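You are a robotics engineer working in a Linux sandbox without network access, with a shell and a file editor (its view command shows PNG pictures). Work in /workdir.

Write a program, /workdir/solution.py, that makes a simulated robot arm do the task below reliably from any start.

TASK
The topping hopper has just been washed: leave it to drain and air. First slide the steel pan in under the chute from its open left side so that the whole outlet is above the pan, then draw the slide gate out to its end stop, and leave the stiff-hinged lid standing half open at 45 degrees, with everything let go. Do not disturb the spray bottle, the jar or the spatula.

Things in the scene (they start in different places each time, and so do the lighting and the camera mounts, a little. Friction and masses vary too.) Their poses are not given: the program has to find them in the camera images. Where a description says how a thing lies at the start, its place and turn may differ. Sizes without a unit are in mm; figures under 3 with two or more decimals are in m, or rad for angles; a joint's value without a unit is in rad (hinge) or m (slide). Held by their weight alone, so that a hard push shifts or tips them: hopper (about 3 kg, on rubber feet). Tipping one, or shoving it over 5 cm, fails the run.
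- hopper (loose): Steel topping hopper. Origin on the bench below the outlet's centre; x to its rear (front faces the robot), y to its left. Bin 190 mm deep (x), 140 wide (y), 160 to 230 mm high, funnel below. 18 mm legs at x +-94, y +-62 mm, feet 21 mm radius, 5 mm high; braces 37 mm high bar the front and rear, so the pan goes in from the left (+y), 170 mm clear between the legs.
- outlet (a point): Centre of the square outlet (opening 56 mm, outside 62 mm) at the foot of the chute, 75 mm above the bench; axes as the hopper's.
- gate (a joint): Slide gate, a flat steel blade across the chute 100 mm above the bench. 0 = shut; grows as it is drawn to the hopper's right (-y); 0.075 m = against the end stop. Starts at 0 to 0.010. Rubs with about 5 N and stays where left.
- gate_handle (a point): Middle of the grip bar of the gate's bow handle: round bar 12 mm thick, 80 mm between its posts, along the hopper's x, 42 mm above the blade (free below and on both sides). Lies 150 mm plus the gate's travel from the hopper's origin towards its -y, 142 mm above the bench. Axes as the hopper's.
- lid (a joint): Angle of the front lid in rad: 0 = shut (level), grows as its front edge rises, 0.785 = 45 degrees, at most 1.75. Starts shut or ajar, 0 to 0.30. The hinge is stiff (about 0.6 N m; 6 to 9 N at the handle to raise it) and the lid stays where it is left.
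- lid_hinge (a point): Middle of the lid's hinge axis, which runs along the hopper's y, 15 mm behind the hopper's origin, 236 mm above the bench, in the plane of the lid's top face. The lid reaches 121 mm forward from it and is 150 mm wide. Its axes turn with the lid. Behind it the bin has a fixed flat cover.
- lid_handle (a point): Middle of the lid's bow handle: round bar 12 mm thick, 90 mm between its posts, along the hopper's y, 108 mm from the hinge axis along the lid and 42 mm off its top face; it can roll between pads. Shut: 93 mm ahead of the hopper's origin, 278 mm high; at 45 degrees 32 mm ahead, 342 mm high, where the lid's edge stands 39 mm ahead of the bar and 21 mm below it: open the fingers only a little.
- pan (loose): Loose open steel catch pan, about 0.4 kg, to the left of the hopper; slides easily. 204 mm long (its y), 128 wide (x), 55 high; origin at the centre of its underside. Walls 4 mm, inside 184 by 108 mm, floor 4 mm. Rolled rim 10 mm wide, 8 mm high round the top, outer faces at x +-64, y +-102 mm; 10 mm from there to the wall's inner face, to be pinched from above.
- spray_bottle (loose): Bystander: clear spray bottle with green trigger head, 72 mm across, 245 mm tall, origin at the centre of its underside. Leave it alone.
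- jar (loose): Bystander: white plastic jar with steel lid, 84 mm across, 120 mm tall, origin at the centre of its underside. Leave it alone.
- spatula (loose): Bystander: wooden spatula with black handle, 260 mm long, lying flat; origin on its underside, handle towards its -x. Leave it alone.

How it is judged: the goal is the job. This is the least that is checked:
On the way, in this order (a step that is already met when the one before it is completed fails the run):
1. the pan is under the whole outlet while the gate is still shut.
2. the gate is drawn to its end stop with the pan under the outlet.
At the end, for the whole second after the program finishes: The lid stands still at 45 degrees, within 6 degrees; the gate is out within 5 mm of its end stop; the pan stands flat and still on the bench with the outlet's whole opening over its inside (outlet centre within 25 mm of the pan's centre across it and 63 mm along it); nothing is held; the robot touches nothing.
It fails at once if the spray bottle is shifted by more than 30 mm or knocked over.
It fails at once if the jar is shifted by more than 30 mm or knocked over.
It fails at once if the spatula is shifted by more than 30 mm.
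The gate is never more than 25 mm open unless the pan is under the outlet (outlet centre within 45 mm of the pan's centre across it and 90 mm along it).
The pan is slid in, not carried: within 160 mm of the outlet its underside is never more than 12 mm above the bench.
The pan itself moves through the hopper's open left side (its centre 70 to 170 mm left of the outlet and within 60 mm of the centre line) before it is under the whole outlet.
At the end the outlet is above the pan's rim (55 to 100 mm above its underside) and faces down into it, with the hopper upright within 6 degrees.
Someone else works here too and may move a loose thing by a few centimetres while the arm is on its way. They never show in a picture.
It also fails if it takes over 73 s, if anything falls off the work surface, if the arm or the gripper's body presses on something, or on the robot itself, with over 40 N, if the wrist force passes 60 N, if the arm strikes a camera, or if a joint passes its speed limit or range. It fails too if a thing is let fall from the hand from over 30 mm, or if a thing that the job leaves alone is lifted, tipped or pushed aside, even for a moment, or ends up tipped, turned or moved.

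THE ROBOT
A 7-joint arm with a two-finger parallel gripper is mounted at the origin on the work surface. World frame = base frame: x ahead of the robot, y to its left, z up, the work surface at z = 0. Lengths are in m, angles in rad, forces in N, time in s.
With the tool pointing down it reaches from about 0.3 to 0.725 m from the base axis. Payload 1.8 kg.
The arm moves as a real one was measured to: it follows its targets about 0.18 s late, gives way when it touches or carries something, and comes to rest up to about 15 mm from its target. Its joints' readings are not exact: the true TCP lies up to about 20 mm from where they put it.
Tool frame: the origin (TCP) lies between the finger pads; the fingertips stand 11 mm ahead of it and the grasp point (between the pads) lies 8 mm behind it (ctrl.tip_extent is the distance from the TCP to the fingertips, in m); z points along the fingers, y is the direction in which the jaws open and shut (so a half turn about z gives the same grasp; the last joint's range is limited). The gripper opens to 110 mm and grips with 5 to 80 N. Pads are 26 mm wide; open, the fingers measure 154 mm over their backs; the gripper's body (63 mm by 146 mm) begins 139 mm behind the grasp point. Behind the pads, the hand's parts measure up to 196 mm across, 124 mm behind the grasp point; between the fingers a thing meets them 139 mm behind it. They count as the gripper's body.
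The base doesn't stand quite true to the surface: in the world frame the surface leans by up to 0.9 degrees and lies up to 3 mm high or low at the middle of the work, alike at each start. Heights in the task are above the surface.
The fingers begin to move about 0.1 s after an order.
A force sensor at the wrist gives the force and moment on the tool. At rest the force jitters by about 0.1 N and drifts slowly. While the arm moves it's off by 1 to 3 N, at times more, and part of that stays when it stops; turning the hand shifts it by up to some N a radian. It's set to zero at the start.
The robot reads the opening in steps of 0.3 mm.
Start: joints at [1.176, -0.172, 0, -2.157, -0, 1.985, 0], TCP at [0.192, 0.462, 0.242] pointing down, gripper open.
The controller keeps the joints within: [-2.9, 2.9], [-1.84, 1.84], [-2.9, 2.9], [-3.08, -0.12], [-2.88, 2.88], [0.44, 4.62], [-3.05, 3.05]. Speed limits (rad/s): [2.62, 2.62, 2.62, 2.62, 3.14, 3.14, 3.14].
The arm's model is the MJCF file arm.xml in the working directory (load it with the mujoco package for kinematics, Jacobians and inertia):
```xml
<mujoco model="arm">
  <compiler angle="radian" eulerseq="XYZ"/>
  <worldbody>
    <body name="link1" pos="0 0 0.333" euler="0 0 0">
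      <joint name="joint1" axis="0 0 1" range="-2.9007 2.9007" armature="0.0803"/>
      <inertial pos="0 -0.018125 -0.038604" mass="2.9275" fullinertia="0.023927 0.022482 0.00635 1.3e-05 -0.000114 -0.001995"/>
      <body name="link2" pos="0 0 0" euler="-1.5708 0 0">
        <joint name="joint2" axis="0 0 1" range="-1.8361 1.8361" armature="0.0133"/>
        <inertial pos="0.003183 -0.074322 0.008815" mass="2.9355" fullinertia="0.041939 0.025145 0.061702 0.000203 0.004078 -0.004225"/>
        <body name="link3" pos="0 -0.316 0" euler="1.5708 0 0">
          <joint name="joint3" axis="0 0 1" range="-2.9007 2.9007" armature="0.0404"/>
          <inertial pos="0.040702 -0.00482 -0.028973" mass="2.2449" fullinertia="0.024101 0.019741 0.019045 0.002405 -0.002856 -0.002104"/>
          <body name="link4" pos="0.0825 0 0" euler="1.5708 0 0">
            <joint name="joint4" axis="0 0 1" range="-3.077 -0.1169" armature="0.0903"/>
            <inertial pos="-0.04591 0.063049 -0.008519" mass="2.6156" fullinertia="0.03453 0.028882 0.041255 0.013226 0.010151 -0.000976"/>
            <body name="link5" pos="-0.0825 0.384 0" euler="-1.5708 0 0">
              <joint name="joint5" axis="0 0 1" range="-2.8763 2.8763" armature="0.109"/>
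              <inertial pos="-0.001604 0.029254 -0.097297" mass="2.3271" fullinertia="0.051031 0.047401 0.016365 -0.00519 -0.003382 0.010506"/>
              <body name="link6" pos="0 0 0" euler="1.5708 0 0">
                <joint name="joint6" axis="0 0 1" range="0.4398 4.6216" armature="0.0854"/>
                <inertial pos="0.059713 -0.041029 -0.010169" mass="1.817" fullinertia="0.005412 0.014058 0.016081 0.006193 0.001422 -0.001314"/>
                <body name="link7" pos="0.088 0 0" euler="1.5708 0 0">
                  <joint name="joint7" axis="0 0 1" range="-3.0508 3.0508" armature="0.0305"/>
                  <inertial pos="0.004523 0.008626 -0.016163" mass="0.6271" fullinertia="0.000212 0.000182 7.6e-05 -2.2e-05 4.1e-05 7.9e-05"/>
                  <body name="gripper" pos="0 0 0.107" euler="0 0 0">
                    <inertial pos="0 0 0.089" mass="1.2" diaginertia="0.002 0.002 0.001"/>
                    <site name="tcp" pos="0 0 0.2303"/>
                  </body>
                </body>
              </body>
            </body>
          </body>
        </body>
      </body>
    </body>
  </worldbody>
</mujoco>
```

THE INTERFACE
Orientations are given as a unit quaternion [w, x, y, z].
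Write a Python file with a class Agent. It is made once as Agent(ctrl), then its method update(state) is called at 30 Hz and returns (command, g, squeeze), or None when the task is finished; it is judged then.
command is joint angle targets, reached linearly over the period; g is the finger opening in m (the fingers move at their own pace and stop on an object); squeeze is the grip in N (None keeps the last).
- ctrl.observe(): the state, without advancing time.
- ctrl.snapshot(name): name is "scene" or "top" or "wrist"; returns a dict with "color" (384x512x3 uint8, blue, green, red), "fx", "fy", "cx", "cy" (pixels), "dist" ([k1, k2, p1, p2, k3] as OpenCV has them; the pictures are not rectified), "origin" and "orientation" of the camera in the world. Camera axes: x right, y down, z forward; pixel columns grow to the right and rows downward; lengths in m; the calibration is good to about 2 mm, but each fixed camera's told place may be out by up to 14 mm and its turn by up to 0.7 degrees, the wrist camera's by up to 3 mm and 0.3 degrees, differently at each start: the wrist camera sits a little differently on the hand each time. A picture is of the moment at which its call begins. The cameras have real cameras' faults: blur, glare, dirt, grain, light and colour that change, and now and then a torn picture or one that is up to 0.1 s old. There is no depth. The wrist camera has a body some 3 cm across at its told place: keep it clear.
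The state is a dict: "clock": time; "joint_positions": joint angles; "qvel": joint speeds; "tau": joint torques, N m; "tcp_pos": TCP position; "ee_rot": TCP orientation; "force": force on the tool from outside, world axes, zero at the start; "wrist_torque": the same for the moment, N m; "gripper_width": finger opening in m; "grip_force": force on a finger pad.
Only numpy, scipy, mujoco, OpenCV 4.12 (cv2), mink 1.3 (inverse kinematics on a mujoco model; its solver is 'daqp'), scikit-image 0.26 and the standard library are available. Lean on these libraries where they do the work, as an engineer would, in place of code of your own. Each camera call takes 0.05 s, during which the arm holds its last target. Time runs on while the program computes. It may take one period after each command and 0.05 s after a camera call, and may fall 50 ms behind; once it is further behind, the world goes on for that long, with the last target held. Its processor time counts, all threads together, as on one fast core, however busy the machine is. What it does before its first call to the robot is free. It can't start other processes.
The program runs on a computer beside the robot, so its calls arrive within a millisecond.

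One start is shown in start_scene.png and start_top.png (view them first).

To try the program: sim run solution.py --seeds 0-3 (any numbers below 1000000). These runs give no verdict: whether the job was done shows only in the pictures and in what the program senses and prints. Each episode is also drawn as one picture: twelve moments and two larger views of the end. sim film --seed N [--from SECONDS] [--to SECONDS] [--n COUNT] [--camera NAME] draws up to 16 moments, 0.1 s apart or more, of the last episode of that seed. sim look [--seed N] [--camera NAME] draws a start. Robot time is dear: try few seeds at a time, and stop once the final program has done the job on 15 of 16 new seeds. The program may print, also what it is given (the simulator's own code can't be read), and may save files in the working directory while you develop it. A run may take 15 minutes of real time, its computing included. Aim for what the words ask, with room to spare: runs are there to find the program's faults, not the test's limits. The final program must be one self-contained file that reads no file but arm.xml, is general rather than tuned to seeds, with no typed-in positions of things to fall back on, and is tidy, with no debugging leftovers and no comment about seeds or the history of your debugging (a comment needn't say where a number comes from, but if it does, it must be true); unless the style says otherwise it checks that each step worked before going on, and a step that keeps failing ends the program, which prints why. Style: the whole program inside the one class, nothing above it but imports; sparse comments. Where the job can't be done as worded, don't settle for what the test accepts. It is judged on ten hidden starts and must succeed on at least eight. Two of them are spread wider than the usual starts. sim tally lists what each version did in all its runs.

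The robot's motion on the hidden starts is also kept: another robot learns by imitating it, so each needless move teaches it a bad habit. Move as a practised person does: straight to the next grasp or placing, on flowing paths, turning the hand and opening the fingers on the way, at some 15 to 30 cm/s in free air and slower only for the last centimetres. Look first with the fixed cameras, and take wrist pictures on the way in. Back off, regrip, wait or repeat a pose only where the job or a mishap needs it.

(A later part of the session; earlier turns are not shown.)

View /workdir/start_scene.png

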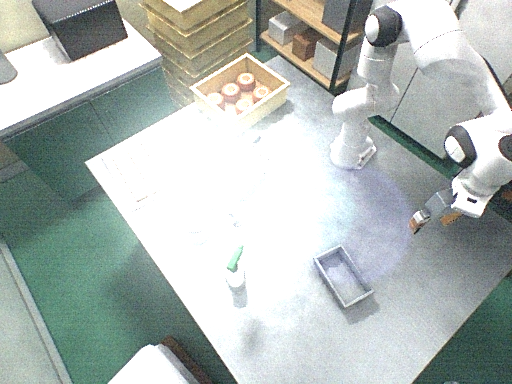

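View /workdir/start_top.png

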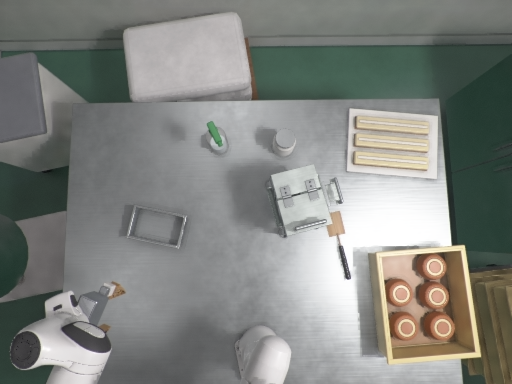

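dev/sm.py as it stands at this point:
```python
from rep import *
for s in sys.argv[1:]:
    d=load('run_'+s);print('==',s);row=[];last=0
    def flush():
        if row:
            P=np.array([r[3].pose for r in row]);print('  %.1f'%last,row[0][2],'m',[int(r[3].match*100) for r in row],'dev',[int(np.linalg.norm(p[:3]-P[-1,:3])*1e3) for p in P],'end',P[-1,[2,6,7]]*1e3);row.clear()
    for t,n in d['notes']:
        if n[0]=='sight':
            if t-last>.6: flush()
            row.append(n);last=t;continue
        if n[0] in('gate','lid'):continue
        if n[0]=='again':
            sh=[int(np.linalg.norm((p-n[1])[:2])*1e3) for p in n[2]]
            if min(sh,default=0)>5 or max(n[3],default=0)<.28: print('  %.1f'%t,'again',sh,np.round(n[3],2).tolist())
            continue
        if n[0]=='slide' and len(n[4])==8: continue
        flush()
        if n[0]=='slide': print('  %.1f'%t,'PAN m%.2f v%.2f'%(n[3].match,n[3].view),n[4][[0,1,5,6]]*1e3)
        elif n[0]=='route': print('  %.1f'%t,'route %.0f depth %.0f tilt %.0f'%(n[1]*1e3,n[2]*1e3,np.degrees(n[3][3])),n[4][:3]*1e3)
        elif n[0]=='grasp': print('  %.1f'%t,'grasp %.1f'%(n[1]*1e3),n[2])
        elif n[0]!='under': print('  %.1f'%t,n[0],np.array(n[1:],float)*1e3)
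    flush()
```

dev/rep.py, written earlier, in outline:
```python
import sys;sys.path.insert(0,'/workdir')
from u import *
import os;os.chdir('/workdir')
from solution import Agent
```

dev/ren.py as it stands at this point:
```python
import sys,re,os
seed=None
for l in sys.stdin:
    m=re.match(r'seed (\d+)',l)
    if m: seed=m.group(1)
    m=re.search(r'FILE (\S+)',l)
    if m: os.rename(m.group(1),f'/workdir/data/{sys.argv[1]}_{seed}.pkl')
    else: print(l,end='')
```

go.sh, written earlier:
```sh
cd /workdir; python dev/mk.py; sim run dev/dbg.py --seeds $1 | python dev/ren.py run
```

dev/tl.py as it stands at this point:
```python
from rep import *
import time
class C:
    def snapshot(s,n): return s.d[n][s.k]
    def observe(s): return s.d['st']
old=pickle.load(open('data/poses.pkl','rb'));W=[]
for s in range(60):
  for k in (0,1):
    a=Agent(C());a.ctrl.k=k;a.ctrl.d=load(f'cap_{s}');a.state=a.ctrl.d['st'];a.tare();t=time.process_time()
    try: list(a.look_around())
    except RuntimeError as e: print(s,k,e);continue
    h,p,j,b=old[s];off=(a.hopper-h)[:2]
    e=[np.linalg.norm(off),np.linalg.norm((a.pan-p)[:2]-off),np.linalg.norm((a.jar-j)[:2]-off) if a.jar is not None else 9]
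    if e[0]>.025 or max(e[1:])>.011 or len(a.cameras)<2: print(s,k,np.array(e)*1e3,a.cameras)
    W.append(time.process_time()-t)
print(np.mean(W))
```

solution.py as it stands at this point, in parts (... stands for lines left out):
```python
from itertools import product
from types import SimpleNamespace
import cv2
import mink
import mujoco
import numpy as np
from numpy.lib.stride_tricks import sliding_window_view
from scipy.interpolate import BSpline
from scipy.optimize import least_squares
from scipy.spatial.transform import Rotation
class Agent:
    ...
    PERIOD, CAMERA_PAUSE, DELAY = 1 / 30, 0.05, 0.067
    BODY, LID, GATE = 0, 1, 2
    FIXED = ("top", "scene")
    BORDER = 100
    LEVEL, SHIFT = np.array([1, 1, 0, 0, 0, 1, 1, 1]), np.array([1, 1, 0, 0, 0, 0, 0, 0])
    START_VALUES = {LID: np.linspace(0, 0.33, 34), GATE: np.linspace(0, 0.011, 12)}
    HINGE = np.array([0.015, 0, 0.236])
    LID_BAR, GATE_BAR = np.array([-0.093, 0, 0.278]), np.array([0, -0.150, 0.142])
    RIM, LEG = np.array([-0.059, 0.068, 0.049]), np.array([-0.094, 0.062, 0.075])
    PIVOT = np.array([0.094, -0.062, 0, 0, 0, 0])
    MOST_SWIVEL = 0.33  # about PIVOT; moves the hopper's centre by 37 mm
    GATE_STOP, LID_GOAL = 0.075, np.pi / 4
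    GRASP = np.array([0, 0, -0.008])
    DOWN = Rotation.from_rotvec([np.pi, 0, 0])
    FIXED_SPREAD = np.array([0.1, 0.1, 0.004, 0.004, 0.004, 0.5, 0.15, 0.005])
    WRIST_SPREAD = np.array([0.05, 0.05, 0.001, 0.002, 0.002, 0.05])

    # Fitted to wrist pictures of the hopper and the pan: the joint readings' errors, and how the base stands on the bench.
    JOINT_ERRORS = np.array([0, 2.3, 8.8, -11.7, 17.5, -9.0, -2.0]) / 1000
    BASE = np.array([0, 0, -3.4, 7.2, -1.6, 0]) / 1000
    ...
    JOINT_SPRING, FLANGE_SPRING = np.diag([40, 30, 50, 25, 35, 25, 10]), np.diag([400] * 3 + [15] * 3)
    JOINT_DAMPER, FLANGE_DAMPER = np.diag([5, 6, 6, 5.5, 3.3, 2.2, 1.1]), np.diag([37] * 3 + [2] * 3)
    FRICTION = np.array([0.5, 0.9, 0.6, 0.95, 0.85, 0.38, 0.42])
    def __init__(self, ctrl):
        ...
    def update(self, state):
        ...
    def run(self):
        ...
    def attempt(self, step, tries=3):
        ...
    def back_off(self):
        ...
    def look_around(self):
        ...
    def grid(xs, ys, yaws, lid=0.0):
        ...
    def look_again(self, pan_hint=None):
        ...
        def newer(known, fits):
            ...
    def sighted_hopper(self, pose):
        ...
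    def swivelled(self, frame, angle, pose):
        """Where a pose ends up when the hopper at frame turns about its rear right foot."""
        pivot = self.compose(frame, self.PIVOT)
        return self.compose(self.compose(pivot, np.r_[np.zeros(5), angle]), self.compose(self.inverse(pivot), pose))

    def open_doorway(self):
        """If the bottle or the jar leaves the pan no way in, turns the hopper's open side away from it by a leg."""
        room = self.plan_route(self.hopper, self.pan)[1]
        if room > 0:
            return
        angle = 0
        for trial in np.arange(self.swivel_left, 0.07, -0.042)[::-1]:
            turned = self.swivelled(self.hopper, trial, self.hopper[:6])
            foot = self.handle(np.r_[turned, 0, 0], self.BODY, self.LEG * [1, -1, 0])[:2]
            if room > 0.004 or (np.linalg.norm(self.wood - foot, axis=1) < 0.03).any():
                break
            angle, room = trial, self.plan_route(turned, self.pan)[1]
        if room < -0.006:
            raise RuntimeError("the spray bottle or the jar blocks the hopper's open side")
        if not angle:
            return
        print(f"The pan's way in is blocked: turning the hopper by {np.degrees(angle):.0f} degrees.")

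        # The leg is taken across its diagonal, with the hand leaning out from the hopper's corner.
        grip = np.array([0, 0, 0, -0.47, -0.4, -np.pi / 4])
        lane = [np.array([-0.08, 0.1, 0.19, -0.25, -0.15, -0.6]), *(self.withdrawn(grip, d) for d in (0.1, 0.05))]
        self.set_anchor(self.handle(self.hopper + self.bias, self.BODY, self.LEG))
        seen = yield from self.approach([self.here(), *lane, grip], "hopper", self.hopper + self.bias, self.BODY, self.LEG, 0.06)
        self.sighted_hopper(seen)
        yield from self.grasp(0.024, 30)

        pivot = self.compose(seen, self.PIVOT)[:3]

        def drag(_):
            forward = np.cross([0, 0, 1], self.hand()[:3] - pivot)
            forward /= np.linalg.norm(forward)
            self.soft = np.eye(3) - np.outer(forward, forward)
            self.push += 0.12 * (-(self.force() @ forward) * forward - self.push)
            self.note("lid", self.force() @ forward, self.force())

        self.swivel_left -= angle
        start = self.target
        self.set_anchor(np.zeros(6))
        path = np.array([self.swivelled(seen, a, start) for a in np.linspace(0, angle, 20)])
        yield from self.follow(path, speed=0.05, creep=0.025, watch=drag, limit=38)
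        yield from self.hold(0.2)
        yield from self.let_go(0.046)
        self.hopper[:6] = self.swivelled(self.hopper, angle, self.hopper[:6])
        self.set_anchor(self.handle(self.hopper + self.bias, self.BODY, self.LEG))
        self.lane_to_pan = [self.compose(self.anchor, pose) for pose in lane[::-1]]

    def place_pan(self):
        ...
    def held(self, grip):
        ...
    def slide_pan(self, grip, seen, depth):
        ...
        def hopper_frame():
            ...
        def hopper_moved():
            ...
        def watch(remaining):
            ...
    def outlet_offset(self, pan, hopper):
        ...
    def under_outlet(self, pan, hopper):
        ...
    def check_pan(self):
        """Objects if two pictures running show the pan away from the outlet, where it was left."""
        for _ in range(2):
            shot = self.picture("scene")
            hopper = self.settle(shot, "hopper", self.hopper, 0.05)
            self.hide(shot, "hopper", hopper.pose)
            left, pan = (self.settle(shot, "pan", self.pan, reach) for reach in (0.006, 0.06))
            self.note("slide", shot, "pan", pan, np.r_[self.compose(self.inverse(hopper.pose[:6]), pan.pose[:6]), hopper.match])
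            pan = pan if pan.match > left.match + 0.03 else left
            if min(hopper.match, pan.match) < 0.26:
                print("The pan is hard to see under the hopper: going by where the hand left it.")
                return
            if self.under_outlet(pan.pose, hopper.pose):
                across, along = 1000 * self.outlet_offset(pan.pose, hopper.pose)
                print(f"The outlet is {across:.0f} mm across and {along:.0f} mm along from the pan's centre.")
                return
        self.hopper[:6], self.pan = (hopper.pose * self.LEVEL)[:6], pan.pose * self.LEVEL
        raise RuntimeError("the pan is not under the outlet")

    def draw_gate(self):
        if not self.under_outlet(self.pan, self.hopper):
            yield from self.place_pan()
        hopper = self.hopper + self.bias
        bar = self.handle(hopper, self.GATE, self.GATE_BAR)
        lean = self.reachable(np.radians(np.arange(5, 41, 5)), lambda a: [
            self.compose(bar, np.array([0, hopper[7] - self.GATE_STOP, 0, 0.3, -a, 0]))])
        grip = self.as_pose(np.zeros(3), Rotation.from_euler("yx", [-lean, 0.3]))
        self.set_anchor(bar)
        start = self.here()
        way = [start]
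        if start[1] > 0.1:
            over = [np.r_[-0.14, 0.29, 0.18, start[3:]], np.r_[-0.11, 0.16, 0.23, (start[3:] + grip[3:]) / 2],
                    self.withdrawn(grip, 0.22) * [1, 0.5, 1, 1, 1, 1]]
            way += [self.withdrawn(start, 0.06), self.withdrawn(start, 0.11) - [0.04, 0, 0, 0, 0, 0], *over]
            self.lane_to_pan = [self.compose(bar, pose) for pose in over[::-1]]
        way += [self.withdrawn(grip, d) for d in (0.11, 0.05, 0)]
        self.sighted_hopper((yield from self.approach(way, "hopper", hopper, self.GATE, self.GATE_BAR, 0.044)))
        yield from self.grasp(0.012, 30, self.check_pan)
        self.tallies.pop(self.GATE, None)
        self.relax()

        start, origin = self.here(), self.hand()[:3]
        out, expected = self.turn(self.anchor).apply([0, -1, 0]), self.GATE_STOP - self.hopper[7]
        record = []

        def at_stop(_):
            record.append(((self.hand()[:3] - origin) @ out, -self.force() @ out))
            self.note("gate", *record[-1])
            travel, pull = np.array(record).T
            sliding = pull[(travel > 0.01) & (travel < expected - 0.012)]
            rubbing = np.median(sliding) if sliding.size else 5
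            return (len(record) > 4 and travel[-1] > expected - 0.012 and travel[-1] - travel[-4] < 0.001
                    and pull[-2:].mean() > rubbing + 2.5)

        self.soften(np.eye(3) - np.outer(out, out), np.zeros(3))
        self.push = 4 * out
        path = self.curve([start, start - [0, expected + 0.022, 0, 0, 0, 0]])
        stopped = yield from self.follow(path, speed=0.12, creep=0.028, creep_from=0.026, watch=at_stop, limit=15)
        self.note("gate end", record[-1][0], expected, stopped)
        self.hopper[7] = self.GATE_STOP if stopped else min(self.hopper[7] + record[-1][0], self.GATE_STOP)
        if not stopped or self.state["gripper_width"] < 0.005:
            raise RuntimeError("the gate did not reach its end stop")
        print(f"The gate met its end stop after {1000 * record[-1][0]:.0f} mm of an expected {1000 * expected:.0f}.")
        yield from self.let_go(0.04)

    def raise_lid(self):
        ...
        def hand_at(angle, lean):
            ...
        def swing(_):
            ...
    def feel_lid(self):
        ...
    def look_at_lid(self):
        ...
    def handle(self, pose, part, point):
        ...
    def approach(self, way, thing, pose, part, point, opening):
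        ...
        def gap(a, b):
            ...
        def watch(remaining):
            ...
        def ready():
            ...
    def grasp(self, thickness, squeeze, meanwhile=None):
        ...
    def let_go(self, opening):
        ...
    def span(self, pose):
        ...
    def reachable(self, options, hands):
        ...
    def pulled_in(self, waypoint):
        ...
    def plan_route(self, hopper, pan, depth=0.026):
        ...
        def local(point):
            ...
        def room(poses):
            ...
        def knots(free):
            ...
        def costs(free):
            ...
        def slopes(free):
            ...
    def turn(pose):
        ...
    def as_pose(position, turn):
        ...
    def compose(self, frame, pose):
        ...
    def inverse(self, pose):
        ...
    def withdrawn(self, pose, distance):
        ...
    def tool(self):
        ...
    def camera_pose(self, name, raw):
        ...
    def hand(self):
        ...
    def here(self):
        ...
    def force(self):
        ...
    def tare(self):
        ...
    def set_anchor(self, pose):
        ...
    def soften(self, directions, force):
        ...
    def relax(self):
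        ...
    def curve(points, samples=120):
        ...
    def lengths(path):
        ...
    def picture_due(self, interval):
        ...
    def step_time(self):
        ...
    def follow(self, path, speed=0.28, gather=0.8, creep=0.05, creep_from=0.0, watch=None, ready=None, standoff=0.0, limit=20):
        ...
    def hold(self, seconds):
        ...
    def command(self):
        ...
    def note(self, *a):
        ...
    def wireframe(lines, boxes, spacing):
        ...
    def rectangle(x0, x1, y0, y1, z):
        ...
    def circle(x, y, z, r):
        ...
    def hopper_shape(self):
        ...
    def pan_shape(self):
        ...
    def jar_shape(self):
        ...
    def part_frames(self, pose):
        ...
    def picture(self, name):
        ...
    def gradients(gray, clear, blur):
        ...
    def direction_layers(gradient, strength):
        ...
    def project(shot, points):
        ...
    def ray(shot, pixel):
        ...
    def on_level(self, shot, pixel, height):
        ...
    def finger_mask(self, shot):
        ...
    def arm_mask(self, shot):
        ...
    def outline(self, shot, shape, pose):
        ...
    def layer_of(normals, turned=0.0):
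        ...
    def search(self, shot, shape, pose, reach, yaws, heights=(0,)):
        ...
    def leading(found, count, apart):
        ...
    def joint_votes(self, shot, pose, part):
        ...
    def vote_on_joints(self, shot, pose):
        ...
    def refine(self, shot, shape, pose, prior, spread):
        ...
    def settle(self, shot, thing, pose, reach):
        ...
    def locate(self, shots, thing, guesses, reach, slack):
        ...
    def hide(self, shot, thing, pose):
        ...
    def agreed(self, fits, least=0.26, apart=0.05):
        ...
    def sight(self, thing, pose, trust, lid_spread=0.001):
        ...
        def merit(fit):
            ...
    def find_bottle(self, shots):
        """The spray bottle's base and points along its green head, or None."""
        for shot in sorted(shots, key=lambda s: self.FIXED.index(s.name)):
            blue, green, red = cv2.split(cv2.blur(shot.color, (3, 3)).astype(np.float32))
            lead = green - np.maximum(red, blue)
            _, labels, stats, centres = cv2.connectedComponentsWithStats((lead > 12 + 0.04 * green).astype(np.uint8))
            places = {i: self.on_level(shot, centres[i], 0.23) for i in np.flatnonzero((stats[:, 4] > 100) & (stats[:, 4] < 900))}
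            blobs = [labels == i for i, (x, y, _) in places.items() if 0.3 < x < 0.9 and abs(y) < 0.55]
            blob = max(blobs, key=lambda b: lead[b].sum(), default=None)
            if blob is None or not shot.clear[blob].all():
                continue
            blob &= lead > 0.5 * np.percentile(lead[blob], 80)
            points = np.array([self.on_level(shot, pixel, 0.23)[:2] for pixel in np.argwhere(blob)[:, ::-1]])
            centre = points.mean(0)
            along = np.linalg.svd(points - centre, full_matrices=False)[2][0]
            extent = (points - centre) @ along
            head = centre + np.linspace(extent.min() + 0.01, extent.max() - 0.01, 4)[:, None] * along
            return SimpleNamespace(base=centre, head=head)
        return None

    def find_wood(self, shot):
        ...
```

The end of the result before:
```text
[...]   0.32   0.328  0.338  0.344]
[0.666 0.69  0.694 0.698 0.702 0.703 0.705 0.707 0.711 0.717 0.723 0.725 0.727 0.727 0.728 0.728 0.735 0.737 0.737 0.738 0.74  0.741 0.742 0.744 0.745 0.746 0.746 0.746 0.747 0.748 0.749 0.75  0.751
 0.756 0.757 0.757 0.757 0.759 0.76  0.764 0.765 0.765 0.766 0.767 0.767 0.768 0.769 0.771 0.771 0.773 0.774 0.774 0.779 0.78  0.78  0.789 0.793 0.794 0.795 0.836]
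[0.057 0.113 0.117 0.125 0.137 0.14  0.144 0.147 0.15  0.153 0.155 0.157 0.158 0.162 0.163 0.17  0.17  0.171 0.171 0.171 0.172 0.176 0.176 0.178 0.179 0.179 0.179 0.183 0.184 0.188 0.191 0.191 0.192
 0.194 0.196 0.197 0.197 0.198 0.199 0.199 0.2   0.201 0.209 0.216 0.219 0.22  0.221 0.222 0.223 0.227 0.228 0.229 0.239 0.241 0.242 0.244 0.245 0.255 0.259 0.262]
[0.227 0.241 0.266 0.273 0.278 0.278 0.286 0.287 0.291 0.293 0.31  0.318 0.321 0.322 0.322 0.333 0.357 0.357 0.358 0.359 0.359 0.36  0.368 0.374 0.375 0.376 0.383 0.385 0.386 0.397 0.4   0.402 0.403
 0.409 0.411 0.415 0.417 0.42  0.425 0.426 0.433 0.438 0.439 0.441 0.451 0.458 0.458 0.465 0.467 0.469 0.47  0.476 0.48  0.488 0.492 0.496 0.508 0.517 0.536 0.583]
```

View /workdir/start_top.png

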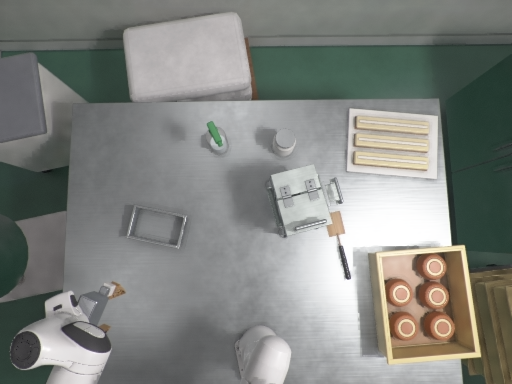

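```bash
cd /workdir/dev && export OMP_NUM_THREADS=1; sed -i 's/0.3 < x < 0.9 and abs(y) < 0.55/0.3 < x < 0.94 and abs(y) < 0.55/' ../solution.py
sed -i 's/^    W.append/    if np.linalg.norm(a.bottle.base-b.mean(0)-off)>.012: print(s,k,"bottle",a.bottle.base,b.mean(0))\n    W.append/' tl.py; python tl.py; python fake.py 0 4 11 53 7 && sh go.sh 11,53,7 && python sm.py 11 53 7
```

```text
2 0 [10.4 12.2  2.7] ['top', 'scene']
2 1 [10.4 12.2  2.3] ['top', 'scene']
12 1 bottle [ 0.9 -0.4] [0.7 0.2]
16 0 bottle [ 0.9 -0.3] [0.7 0.2]
0.490101758016667
The gate met its end stop after 68 mm of an expected 67.
The lid stands at 44.4 degrees.
Done.
4 T 15.6 err 10 vmax [0.7 1.3 0.4 1.4 0.5 1.2 1.6] q4 -2.45 -1.09 q6 2.4 q3 0.2 clear 10@14.2 bottle 200@4.9
The pan's way in is blocked: turning the hopper by 19 degrees.
The gate met its end stop after 73 mm of an expected 73.
The lid stands at 46.2 degrees.
Done.
11 T 26.1 err 15 vmax [0.6 1.  0.4 1.4 1.1 1.5 1.6] q4 -2.43 -1.17 q6 2.5 q3 0.2 clear 14@16.2 bottle 113@3.2
The pan's way in is blocked: turning the hopper by 19 degrees.
The gate met its end stop after 69 mm of an expected 68.
The lid stands at 46.1 degrees.
Done.
53 T 24.2 err 14 vmax [0.6 1.1 0.3 1.4 1.8 1.5 1.7] q4 -2.7 -1.05 q6 2.8 q3 0.1 clear 12@14.4 bottle 30@14.5
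The gate met its end stop after 73 mm of an expected 73.
The lid stands at 45.7 degrees.
Done.
7 T 16.7 err 12 vmax [0.7 1.1 0.4 1.4 0.6 1.4 1.8] q4 -2.36 -1.1 q6 2.3 q3 0.3 clear 11@6.9 bottle 24@7.1
seed 11: ran (29.16 s, 0.88 s of it while the program computed)
  peaks (forces smoothed over 0.04 s; joint_speed as a share of its limit): {'wrist_N': 9.36, 'joint_speed': 0.55}
  printed:
    The pan's way in is blocked: turning the hopper by 19 degrees.
    The outlet is 3 mm across and 38 mm along from the pan's centre.
    The gate met its end stop after 68 mm of an expected 66.
    The lid stands at 44.2 degrees.
    Done.
seed 53: ran (25.86 s, 0.84 s of it while the program computed)
  peaks (forces smoothed over 0.04 s; joint_speed as a share of its limit): {'wrist_N': 9.68, 'joint_speed': 0.58}
  printed:
    The pan's way in is blocked: turning the hopper by 19 degrees.
    The outlet is 5 mm across and 31 mm along from the pan's centre.
    The gate met its end stop after 69 mm of an expected 66.
    The lid stands at 46.6 degrees.
    Done.
seed 7: ran (19.67 s, 0.62 s of it while the program computed)
  peaks (forces smoothed over 0.04 s; joint_speed as a share of its limit): {'wrist_N': 9.59, 'joint_speed': 0.56}
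  printed:
    The outlet is 0 mm across and 22 mm along from the pan's centre.
    The gate met its end stop after 70 mm of an expected 69.
    The lid stands at 46.8 degrees.
    Done.
seed 7 drawn, picture: /workdir/pics/film_84_7.png
seed 11 drawn, picture: /workdir/pics/film_84_11.png
seed 53 drawn, picture: /workdir/pics/film_84_53.png
3 run
== 11
  4.1 hopper m [17, 25, 29, 30, 26] dev [20, 2, 0, 0, 0] end [ -0.5 300.   11. ]
  4.7 grasp 21.4 [8.  3.7 0.3]
  11.1 again [8, 8] [0.31, 0.34]
  10.5 pan m [42, 37, 36, 44, 37] dev [5, 6, 2, 2, 0] end [2.7 0.  0. ]
  11.2 grasp 7.7 [-0.4 -0.7  1.7]
  11.2 route 2 depth 26 tilt -24 [13.1  1.   2.7]
  20.5 hopper m [32, 33, 36, 34, 29] dev [4, 3, 2, 1, 0] end [ -1.5 300.    9. ]
  21.0 PAN m0.20 v0.44 [ -1.1  90.1 133.8 325.6]
  21.1 grasp 8.7 [ 0.6  2.6 -1.8]
  22.4 gate end [  67.7   66.  1000. ]
  24.9 hopper m [32, 32, 29, 28, 29] dev [4, 3, 3, 2, 0] end [ -2.3 300.   75. ]
  25.6 grasp 8.7 [0.2 1.3 3.5]
  26.8 felt [789.3]
  26.8 hopper m [38] dev [0] end [ -0.7 769.3  75. ]
  26.8 felt [763.1]
  27.7 hopper m [37] dev [0] end [ -0.8 770.7  75. ]
== 53
  3.5 hopper m [24, 29, 25, 31, 30] dev [4, 1, 5, 0, 0] end [ -0.6 320.    6. ]
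  4.1 grasp 21.7 [ 6.4  5.1 -2.4]
  10.3 again [8, 8] [0.36, 0.35]
  9.6 pan m [40, 44, 46, 42, 46] dev [3, 3, 2, 2, 0] end [0.5 0.  0. ]
  10.4 grasp 7.7 [ 0.  -0.   2.5]
  10.4 route 6 depth 26 tilt -22 [-0.4 -3.1  0.5]
  17.2 hopper m [23, 31, 34, 34, 35] dev [5, 2, 1, 0, 0] end [ -0.3 320.    9. ]
  17.8 PAN m0.19 v0.41 [ 62.   36.4 -44.8 354.8]
  17.9 grasp 8.7 [ 0.9  2.8 -2.2]
  19.1 gate end [  68.6   66.  1000. ]
  21.5 hopper m [35, 31, 32, 29, 36] dev [2, 2, 1, 1, 0] end [ -0.4 300.   74.9]
  22.3 grasp 8.7 [-0.1  2.   0.8]
  23.5 felt [814.]
  23.5 hopper m [39] dev [0] end [ -0.5 812.9  74.9]
  23.5 felt [806.5]
  24.4 hopper m [34] dev [0] end [ -0.6 813.4  74.9]
== 7
  2.3 pan m [39, 41, 44, 44, 42] dev [2, 2, 1, 1, 0] end [1.9 0.  0. ]
  3.0 grasp 7.7 [-1.7  0.1  1.8]
  3.0 route 2 depth 26 tilt -24 [ 6.6 -2.1  1.9]
  10.8 hopper m [35, 33, 29, 34, 30] dev [2, 1, 8, 0, 0] end [ -0.4 230.    6. ]
  11.4 PAN m0.39 v0.28 [  0.7  21.6 -12.5 409.3]
  11.5 grasp 8.7 [ 0.8 -0.2 -5.8]
  12.9 gate end [  70.3   69.  1000. ]
  15.3 hopper m [35, 40, 33, 36, 38] dev [2, 1, 5, 0, 0] end [ -0.4 230.4  75. ]
  16.0 grasp 8.7 [ 1.   1.3 -0. ]
  17.3 felt [802.2]
  17.3 hopper m [34] dev [0] end [ -0.3 816.9  75. ]
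  17.3 felt [803.6]
  18.2 hopper m [40] dev [0] end [  0.5 817.5  75. ]
```

```bash
cd /workdir/dev && export OMP_NUM_THREADS=1; sed -i 's/0.3 < x < 0.94 and abs(y) < 0.55/0.3 < x < 0.9 and abs(y) < 0.55/' ../solution.py; sim tally | tail -3; cat > sw.py <<'E'
from rep import *
for s in sys.argv[1:]:
    d=load('run_'+s);S=[n for t,n in d['notes'] if n[0]=='sight' and n[2]=='hopper'];T=[t for t,n in d['notes'] if n[0]=='sight' and n[2]=='hopper']
    i=max(k for k in range(len(T)) if T[k]<6);p0,p1=S[i][3].pose,S[-1][3].pose
    ag=[n for t,n in d['notes'] if n[0]=='again'][0]
    print(s,'moved',np.linalg.norm((p1-p0)[:2])*1e3,(p1-p0)[:2]*1e3,'turn',np.degrees(p1[5]-p0[5]),'fit-known',[(p-ag[1])[[0,1,5]]*1e3 for p in ag[2]])
E
python sw.py 11 53 100 104
cat > tb.py <<'E'
from rep import *
class C:
    def snapshot(s,n): return s.d[n][s.k]
    def observe(s): return s.d['st']
old=pickle.load(open('data/poses.pkl','rb'));G={'top':[],'scene':[]};B={'top':[],'scene':[]}
for s in range(60):
  for k in (0,1):
    a=Agent(C());a.ctrl.k=k;a.ctrl.d=load(f'cap_{s}');a.state=a.ctrl.d['st']
    for n in a.FIXED:
        shot=a.picture(n)
        blue, green, red = cv2.split(cv2.blur(shot.color, (3, 3)).astype(np.float32))
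        lead = green - np.maximum(red, blue)
        _, labels, stats, centres = cv2.connectedComponentsWithStats((lead > 12 + 0.04 * green).astype(np.uint8))
        ok=0
        for i in np.flatnonzero((stats[:, 4] > 100) & (stats[:, 4] < 900)):
            p=a.on_level(shot,centres[i],.23);m=labels==i
            row=[s,k,p[0]*1e3,p[1]*1e3,stats[i,4],np.percentile(lead[m],80),np.percentile((lead/green)[m],80)*100,np.median(((green-blue)/(green-red+1e-3))[m])*100]
            good=np.linalg.norm(p[:2]-old[s][3].mean(0))<.05;ok|=good
            if good: G[n].append(row)
            elif .2<p[0]<1.0 and abs(p[1])<.65: B[n].append(row)
        if not ok: print('miss',s,k,n)
for n in G:
    print(n);print(np.percentile(G[n],[0,2,50,100],axis=0));print(len(B[n]));
    if B[n]: print(np.percentile(B[n],[0,50,98,100],axis=0)); print(np.array([b for b in B[n] if b[2]<950 and abs(b[3])<560]))
E
python tb.py
```

View /workdir/pics/film_84_53.png

```text
version 8, dev/dbg.py: 6 runs, on seeds 100-105; peak wrist force 11 N, highest fall 0 mm, largest shift of a thing to be left alone 0 mm
version 9, dev/dbg.py: 3 runs, on seeds 7,11,53; peak wrist force 10 N, highest fall 0 mm, largest shift of a thing to be left alone 0 mm
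The program as it stands hasn't run.
11 moved 41.73488579254976 [-37.4 -18.6] turn 16.99106142821212 fit-known [array([ -8. ,  -3.6, -26.4]), array([ -6.6,  -5.8, -23.3])]
53 moved 43.79841965737607 [-25. -36.] turn 16.822562095916926 fit-known [array([ -7.2,  -4.3, -34.5]), array([ -7.4,  -3.8, -29.8])]
100 moved 19.444388020793983 [-16.9  -9.5] turn 8.165737987821451 fit-known [array([ -3.3,   0.5, -21.3]), array([ -2.7,   1. , -30.7])]
104 moved 14.348153724844332 [ -8.  -11.9] turn 5.915412926814297 fit-known [array([-0.3, -1.7,  1.2]), array([-1.8, -2. , -5. ])]
miss 3 0 top
miss 3 1 top
miss 47 0 top
miss 47 1 top
miss 59 0 top
miss 59 1 top
top
[[  0.    0.  665.9  56.6 113.   26.   18.1  54.8]
 [  1.    0.  689.3 112.7 146.   32.   19.7  57. ]
 [ 29.    0.5 747.6 187.4 204.5  42.2  31.2  81.1]
 [ 58.    1.  836.  258.7 280.   70.   38.1 145.6]]
26
[[   7.     0.   393.5 -638.3  101.    15.    15.5   53.7]
 [  16.     1.   931.1 -295.6  158.    17.    18.3   66.7]
 [  49.     1.   997.9  551.8  751.    21.5   22.2   86.9]
 [  54.     1.   997.9  552.7  840.    23.    22.2   93.7]]
[[   9.     0.   904.3 -290.8  237.    20.    19.2   70.4]
 [   9.     1.   891.5 -368.   111.    20.    19.8   72. ]
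 [  12.     0.   933.3 -492.4  138.    16.    16.8   57.1]
 [  12.     0.   916.5 -206.9  127.    16.    16.3   55.2]
 [  12.     1.   910.7 -423.   840.    17.    16.2   58.6]
 [  16.     0.   919.8 -361.9  423.    18.    17.8   65.4]
 [  16.     1.   905.4 -439.   304.    17.    18.3   69.6]
 [  16.     1.   928.9 -137.8  104.    17.    18.3   69.6]
 [  16.     1.   886.9 -499.5  123.    18.    18.8   70.8]
 [  44.     1.   913.7 -287.6  120.    16.    18.    66.7]]
scene
[[  0.    0.  689.9  65.8 143.   28.   22.1  60.6]
 [  1.    0.  690.6 108.7 171.3  36.6  23.9  61.4]
 [ 29.5   0.5 746.1 184.9 260.   67.5  49.9  86.7]
 [ 59.    1.  826.7 256.6 573.  112.   72.4 126.7]]
31
[[   0.     0.   618.6 -638.8  103.    13.    16.5   45.2]
 [  35.     0.   952.8 -220.8  174.    15.    65.    70. ]
 [  52.     1.   997.2  390.   875.2   24.8   96.2  108. ]
 [  52.     1.   999.9  403.2  892.    26.   100.   120. ]]
[[ 38.    1.  942.  371.3 123.   17.6  16.5  68. ]]
/workdir/dev/tb.py:17: RuntimeWarning: divide by zero encountered in divide
  row=[s,k,p[0]*1e3,p[1]*1e3,stats[i,4],np.percentile(lead[m],80),np.percentile((lead/green)[m],80)*100,np.median(((green-blue)/(green-red+1e-3))[m])*100]
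/workdir/dev/tb.py:17: RuntimeWarning: invalid value encountered in divide
  row=[s,k,p[0]*1e3,p[1]*1e3,stats[i,4],np.percentile(lead[m],80),np.percentile((lead/green)[m],80)*100,np.median(((green-blue)/(green-red+1e-3))[m])*100]
```

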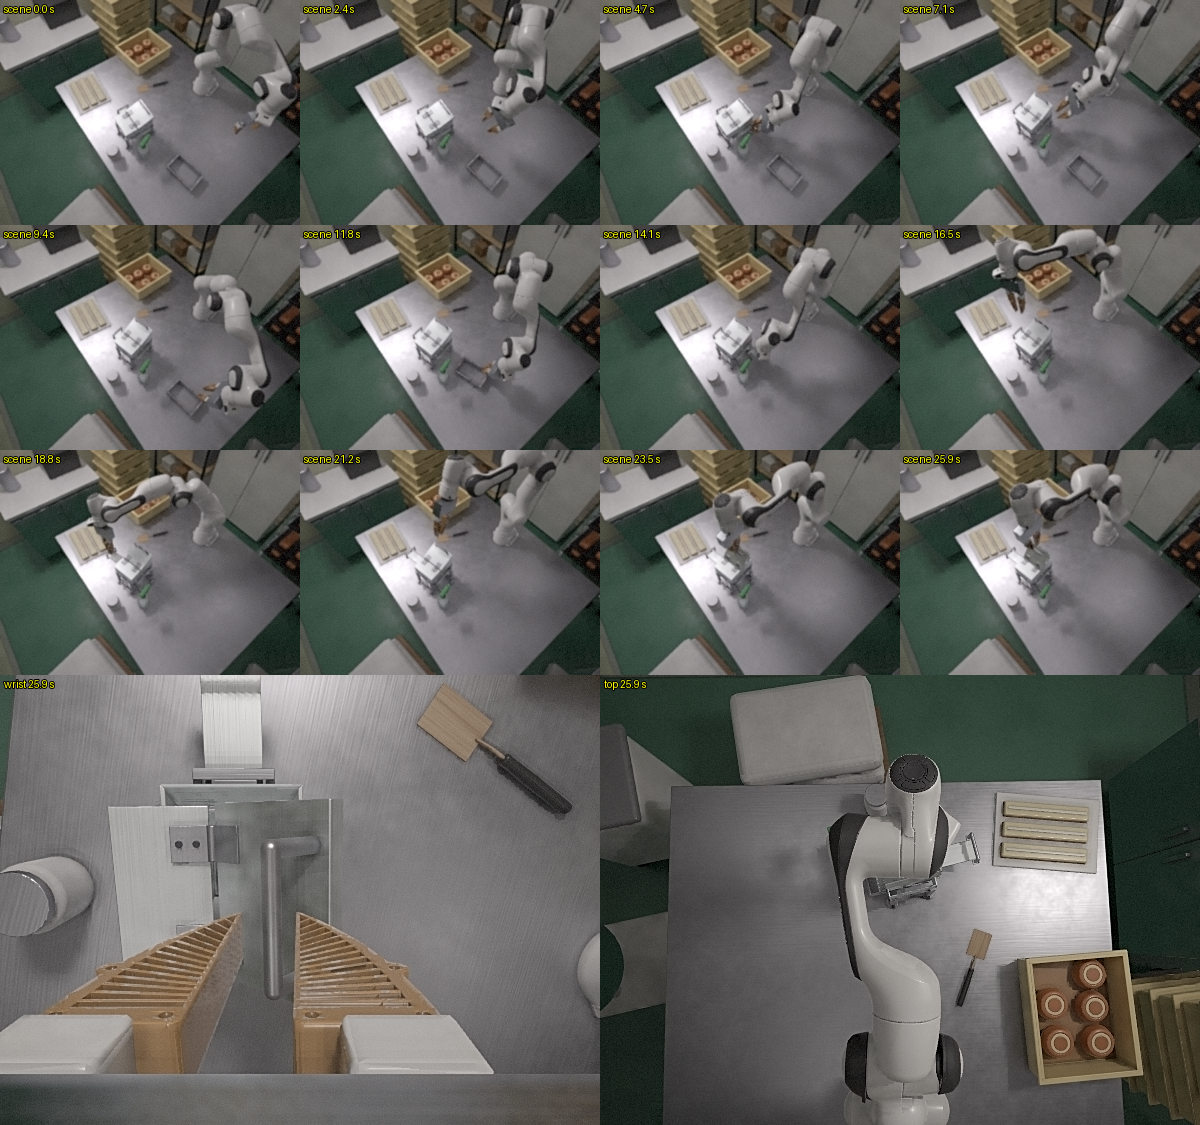

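```bash
cd /workdir/dev && export OMP_NUM_THREADS=1; cat > e2.py <<'E'
exec(open('ed.py').read())
rp('MOST_SWIVEL = 0.33  # about PIVOT; moves the hopper\'s centre by 37 mm','MOST_SWIVEL = 0.30  # about PIVOT; moves the hopper\'s centre by about 4 cm, as the foot slips a little')
between('            places = {i: self.on_level','            points = np.array([self.on_level','''            blobs = []
            for i in np.flatnonzero((stats[:, cv2.CC_STAT_AREA] > 100) & (stats[:, cv2.CC_STAT_AREA] < 900)):
                x, y, _ = self.on_level(shot, centres[i], 0.23)
                if 0.3 < x < 0.93 and abs(y) < 0.55:
                    blobs.append((np.percentile(lead[labels == i], 80), labels == i))
            greenness, blob = max(blobs, key=lambda b: b[0], default=(0, None))
            if greenness < 24 or not shot.clear[blob].all():
                continue
            blob &= lead > 0.5 * greenness
''')
rp('''            left, pan = (self.settle(shot, "pan", self.pan, reach) for reach in (0.006, 0.06))
''','''            left, (pan,) = self.settle(shot, "pan", self.pan, 0.015), self.locate([shot], "pan", [self.pan], 0.06, 0.006)
''')
save()
E
python e2.py; python tl.py; python fake.py 0 1 10 11 19 28 33 53 57 59 13 14 24 2>&1 | grep -v "gate met\|lid stands\|Done"
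```

```text
2 0 [10.4 12.2  2.7] ['top', 'scene']
2 1 [10.4 12.2  2.3] ['top', 'scene']
0.4619383743666665
The pan's way in is blocked: turning the hopper by 12 degrees.
1 T 21.0 err 14 vmax [0.6 0.9 0.3 1.5 1.4 1.6 1.5] q4 -2.52 -1.22 q6 2.7 q3 0.2 clear 8@18.7 bottle 25@11.1
The pan's way in is blocked: turning the hopper by 8 degrees.
10 T 22.7 err 12 vmax [0.6 0.9 0.4 1.5 1.1 1.7 1.6] q4 -2.48 -1.08 q6 2.6 q3 0.2 clear 12@12.7 bottle 106@11.6
place_pan: the spray bottle or the jar blocks the hopper's open side
place_pan: the spray bottle or the jar blocks the hopper's open side
place_pan: the spray bottle or the jar blocks the hopper's open side
place_pan: the spray bottle or the jar blocks the hopper's open side
Stopped: place_pan failed 4 times: the spray bottle or the jar blocks the hopper's open side
11 T 1.0 err 0 vmax [0. 0. 0. 0. 0. 0. 0.] q4 -2.16 -2.16 q6 2.0 q3 0.0 clear 562@0.1 bottle 486@0.1
The pan's way in is blocked: turning the hopper by 10 degrees.
19 T 21.9 err 11 vmax [0.7 1.  0.5 1.5 0.8 1.4 1.7] q4 -2.52 -1.01 q6 2.4 q3 0.4 clear 12@11.9 bottle 30@11.4
The pan's way in is blocked: turning the hopper by 12 degrees.
28 T 21.8 err 14 vmax [0.6 0.8 0.6 1.4 0.8 1.6 1.8] q4 -2.53 -1.29 q6 2.7 q3 0.4 clear 11@19.4 bottle 31@12.1
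The pan's way in is blocked: turning the hopper by 5 degrees.
33 T 20.2 err 13 vmax [0.6 0.9 0.5 1.4 1.  1.7 1.6] q4 -2.67 -1.24 q6 2.8 q3 0.3 clear 10@17.7 bottle 43@10.0
The pan's way in is blocked: turning the hopper by 17 degrees.
53 T 24.1 err 15 vmax [0.6 1.1 0.3 1.4 1.7 1.5 1.7] q4 -2.67 -1.05 q6 2.7 q3 0.1 clear 13@14.6 bottle 22@14.4
The pan's way in is blocked: turning the hopper by 10 degrees.
57 T 22.7 err 13 vmax [0.6 1.  0.4 1.4 1.2 1.8 1.4] q4 -2.63 -1.19 q6 2.9 q3 0.2 clear 11@20.3 bottle 31@12.1
The pan's way in is blocked: turning the hopper by 8 degrees.
59 T 20.5 err 13 vmax [0.7 0.9 0.5 1.4 0.9 1.6 1.7] q4 -2.66 -1.26 q6 2.7 q3 0.4 clear 11@18.1 bottle 30@10.4
13 T 15.8 err 12 vmax [0.6 0.9 0.5 1.4 0.5 1.3 1.8] q4 -2.36 -1.06 q6 2.3 q3 0.4 clear 14@6.5 bottle 50@5.0
14 T 15.5 err 9 vmax [0.6 1.1 0.4 1.3 0.7 1.1 1.4] q4 -2.67 -1.34 q6 2.5 q3 0.2 clear 11@14.3 bottle 161@2.0
24 T 15.7 err 12 vmax [0.6 0.9 0.4 1.5 0.6 1.6 1.6] q4 -2.52 -1.21 q6 2.6 q3 0.3 clear 11@5.8 bottle 48@5.2
```

```bash
cd /workdir/dev && export OMP_NUM_THREADS=1; cat > e3.py <<'E'
exec(open('ed.py').read())
between('    PIVOT = np','    GATE_STOP,','''    PIVOT = np.array([0.118, -0.078, 0, 0, 0, 0])  # drawn by LEG, the hopper turns about a point beyond the opposite foot
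    MOST_SWIVEL = 0.28  # moves the hopper's centre by 40 mm
''')
rp('turns about its rear right foot."""','turns about its pivot."""')
rp('np.arange(self.swivel_left, 0.07, -0.042)[::-1]','np.arange(self.swivel_left, 0.06, -0.035)[::-1]')
save()
E
python e3.py; python fake.py 0 1 10 11 19 28 33 53 57 59 2>&1 | grep -v "gate met\|lid stands\|Done"
cat > mkf.py <<'E'
exec(open('/workdir/dev/mk.py').read())
s+='''
    n=0
    def slide_pan(s,grip,seen,depth):
        s.n+=1
        r=yield from super().slide_pan(grip,seen,0.075 if s.n==1 else depth)
        if s.n==1 and not r: s.pan=np.r_[s.compose(s.hopper,np.array([0,.026,0,0,0,0.])),0,0]
        elif s.n==1: s.n=0
        return r
    k=0
    def grasp(s,th,sq,m=None):
        yield from super().grasp(th,sq,m)
        if m is None and th==.012:
            s.k+=1
            if s.k==1: raise RuntimeError('injected miss')
'''
open('/workdir/dev/fault.py','w').write(s)
E
python mkf.py; cd ..; sim run dev/fault.py --seeds 106 | python dev/ren.py run; cd dev; python sm.py 106
```

```text
The pan's way in is blocked: turning the hopper by 10 degrees.
1 T 21.0 err 14 vmax [0.6 1.  0.4 1.5 1.3 1.7 1.5] q4 -2.49 -1.12 q6 2.7 q3 0.2 clear 8@18.7 bottle 19@11.1
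The pan's way in is blocked: turning the hopper by 6 degrees.
10 T 22.6 err 12 vmax [0.6 0.9 0.4 1.5 1.  1.7 1.6] q4 -2.48 -1.08 q6 2.6 q3 0.3 clear 13@12.6 bottle 104@11.5
place_pan: the spray bottle or the jar blocks the hopper's open side
place_pan: the spray bottle or the jar blocks the hopper's open side
place_pan: the spray bottle or the jar blocks the hopper's open side
place_pan: the spray bottle or the jar blocks the hopper's open side
Stopped: place_pan failed 4 times: the spray bottle or the jar blocks the hopper's open side
11 T 1.0 err 0 vmax [0. 0. 0. 0. 0. 0. 0.] q4 -2.16 -2.16 q6 2.0 q3 0.0 clear 562@0.1 bottle 486@0.1
The pan's way in is blocked: turning the hopper by 10 degrees.
19 T 22.0 err 11 vmax [0.7 1.  0.5 1.5 0.8 1.4 1.7] q4 -2.53 -1.04 q6 2.4 q3 0.4 clear 12@12.0 bottle 34@11.5
The pan's way in is blocked: turning the hopper by 10 degrees.
28 T 21.7 err 13 vmax [0.6 0.8 0.6 1.4 0.8 1.5 1.8] q4 -2.52 -1.28 q6 2.7 q3 0.4 clear 11@19.3 bottle 24@11.9
The pan's way in is blocked: turning the hopper by 6 degrees.
33 T 20.3 err 13 vmax [0.6 0.9 0.5 1.4 1.  1.7 1.6] q4 -2.68 -1.27 q6 2.8 q3 0.3 clear 10@17.8 bottle 48@10.1
The pan's way in is blocked: turning the hopper by 16 degrees.
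53 T 24.1 err 14 vmax [0.6 1.1 0.3 1.4 1.6 1.5 1.6] q4 -2.67 -1.05 q6 2.7 q3 0.1 clear 12@14.5 bottle 24@14.4
The pan's way in is blocked: turning the hopper by 8 degrees.
57 T 22.6 err 13 vmax [0.6 1.  0.5 1.4 1.1 1.8 1.5] q4 -2.64 -1.21 q6 2.9 q3 0.3 clear 11@20.1 bottle 28@12.0
The pan's way in is blocked: turning the hopper by 6 degrees.
59 T 20.4 err 13 vmax [0.7 0.9 0.6 1.4 0.8 1.6 1.7] q4 -2.65 -1.26 q6 2.7 q3 0.4 clear 11@18.0 bottle 25@10.3
seed 106: ran (30.92 s, 0.86 s of it while the program computed)
  peaks (forces smoothed over 0.04 s; joint_speed as a share of its limit): {'wrist_N': 9.96, 'joint_speed': 0.45}
  printed:
    draw_gate: the pan is not under the outlet
    The outlet is 1 mm across and 34 mm along from the pan's centre.
    The gate met its end stop after 76 mm of an expected 73.
    raise_lid: injected miss
    The lid stands at 44.8 degrees.
    Done.
seed 106 drawn, picture: /workdir/pics/film_85_106.png
1 run
== 106
  2.8 pan m [31, 37, 40, 44, 41] dev [3, 2, 1, 0, 0] end [2. 0. 0.]
  3.6 grasp 7.7 [-0.6 -0.3  1.6]
  3.6 route 9 depth 75 tilt -24 [-1.6 13.8  2. ]
  10.1 hopper m [32, 32, 36, 35, 33] dev [2, 1, 1, 1, 0] end [ -0.2 150.    2. ]
  10.6 PAN m0.39 v0.43 [  0.   76.3  -1.4 299.7]
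  10.7 PAN m0.40 v0.41 [ -0.5  75.7 -24.  297.7]
  15.4 again [9, 9] [0.21, 0.33]
  14.8 pan m [37, 43, 43, 46, 44] dev [2, 1, 0, 0, 0] end [0.2 0.  0. ]
  15.5 grasp 7.7 [-0.7  0.3  1.8]
  15.5 route 12 depth 46 tilt -8 [ 5.4 -2.3  0.2]
  19.6 hopper m [30, 32, 35, 30, 32] dev [2, 1, 2, 0, 0] end [ -0.2 150.    2. ]
  20.2 PAN m0.38 v0.37 [ -0.3  34.1  -9.8 301.5]
  20.3 grasp 8.7 [-0.2 -0.7  2.5]
  21.7 gate end [  75.7   73.  1000. ]
  24.1 hopper m [34, 39, 35, 35, 40] dev [1, 1, 0, 0, 0] end [  0.4 109.6  75.1]
  24.8 grasp 8.7 [3.3 2.5 0.5]
  26.0 again [23, 15] [0.35, 0.36]
  26.4 hopper m [41, 41] dev [0, 0] end [  0.6 109.6  75.1]
  27.1 grasp 8.7 [ 0.8 -0.9 -1.1]
  28.5 felt [771.1]
  28.6 hopper m [33] dev [0] end [ -0.1 771.2  75.1]
  28.6 felt [753.3]
  29.5 hopper m [36] dev [0] end [ -0.6 781.7  75.1]
```

```bash
cd /workdir/dev && export OMP_NUM_THREADS=1; cat > t3.py <<'E'
from rep import *
class C:
    def snapshot(s,n): return s.d[n][s.k]
    def observe(s): return s.d['st']
for s in range(60):
    a=Agent(C());a.ctrl.k=0;a.ctrl.d=load(f'cap_{s}');a.state=a.ctrl.d['st'];a.tare();list(a.look_around())
    if s in(11,53): print(s,'room',[round(1e3*a.plan_route(a.swivelled(a.hopper,t,a.hopper[:6]),a.pan)[1],1) for t in (0,.1,.2,.245,.28,.3,.32)],a.hopper*1e3,a.jar*1e3)
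    places=[a.compose(a.hopper,p) for p in a.plan_route(a.hopper,a.pan)[0][::8]]
    sp=np.array([max(a.span(a.compose(p,np.r_[a.RIM,-t,0,np.pi/2])) for p in places) for t in np.radians(np.arange(24,7,-2))])
    if sp[0]>.685: print(s,sp*1e3)
E
python t3.py
```

```text
2 [689.1 678.8 668.5 658.2 647.8 637.5 627.1 616.8 606.5]
4 [697.9 687.7 677.5 667.2 656.9 646.6 636.3 626.1 615.8]
5 [728.  717.8 707.5 697.2 686.9 676.6 666.2 655.9 645.7]
11 room [np.float64(-49.1), np.float64(-30.1), np.float64(-23.0), np.float64(-13.9), np.float64(-6.9), np.float64(-2.3), np.float64(1.5)] [ 643.2 -159.6    0.    -0.     0.  -617.6  300.     2. ] [ 748.7  -41.8   -0.    -0.    -0.  -102.3    0.     0. ]
11 [688.5 679.5 670.4 661.3 652.2 643.2 634.2 625.2 616.3]
13 [737.5 726.7 715.8 704.9 693.9 682.9 671.9 660.9 649.9]
23 [708.2 698.4 688.7 678.9 669.2 659.4 649.7 640.  630.3]
39 [686.8 677.8 668.8 659.9 650.9 642.  633.1 624.3 615.5]
53 room [np.float64(-53.5), np.float64(-30.3), np.float64(-13.9), np.float64(-4.6), np.float64(1.9), np.float64(5.4), np.float64(6.6)] [663.9  -1.1  -0.   -0.    0.  -68.5 320.    7. ] [866.9  42.7   0.    0.    0.   -4.2   0.    0. ]
53 [695.  685.  675.2 667.7 660.2 652.8 645.4 638.1 630.9]
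```

```bash
cd /workdir/dev && export OMP_NUM_THREADS=1; cat > t4.py <<'E'
from rep import *
from types import SimpleNamespace as NS
d=load('run_106')
for t,n in d['notes']:
    if n[0]=='again' and (10<t<16 or t>25): print('%.1f'%t,n[1]*1e3,[(p-n[1])[[0,1,5]]*1e3 for p in n[2]],np.round(n[3],2).tolist())
E
python t4.py
```

```text
11.8 [ 482.  -171.9    0.    -0.    -0.   272.1  150.     2. ] [array([ -0.3,   0.1, -10.3]), array([-0.3, -1. , -4.4])] [0.31, 0.3]
11.8 [ 798.5 -129.7   -0.    -0.     0.  -175.2    0.     0. ] [array([  0.9,  -2.3, -27.9]), array([-0.9,  1.9,  9. ])] [0.32, 0.4]
11.8 [461.1 -99.2  -0.    0.   -0.  248.1   0.    0. ] [array([-11.3,  -3.8, -83.7]), array([-0.1,  0. , -0.9])] [0.32, 0.39]
15.4 [ 482.  -171.9    0.    -0.    -0.   272.1  150.     2. ] [array([-1.3, -0. , -2.2]), array([ 0. ,  0.2, -7. ])] [0.3, 0.32]
15.4 [ 798.5 -129.7   -0.    -0.     0.  -175.2    0.     0. ] [array([  0.4,  -2.5, -32.1]), array([ -1.6,   0.5, -11.3])] [0.31, 0.39]
15.4 [461.1 -99.2  -0.    0.   -0.  248.1   0.    0. ] [array([  4.1,  -8.3, -40.7]), array([-2.2,  9.4, -0.4])] [0.21, 0.33]
15.6 [ 482.  -171.9    0.    -0.    -0.   272.1  150.     2. ] [array([ 0.5,  0.7, -4.5])] [0.32]
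26.0 [ 482.  -171.9    0.    -0.    -0.   272.1  109.6   75.1] [array([ 0.1, -0.8,  1.1]), array([-0.1, -1.8,  5.8])] [0.31, 0.33]
26.0 [ 798.5 -129.7   -0.    -0.     0.  -175.2    0.     0. ] [array([  0.8,  -2.1, -44.2]), array([ -0.7,   2.3, -13.4])] [0.32, 0.4]
26.0 [ 466.8 -124.6   -0.     0.    -0.   264.     0.     0. ] [array([  7.6, -22. , -21.6]), array([  5.6, -14.8, -12.1])] [0.35, 0.36]
```

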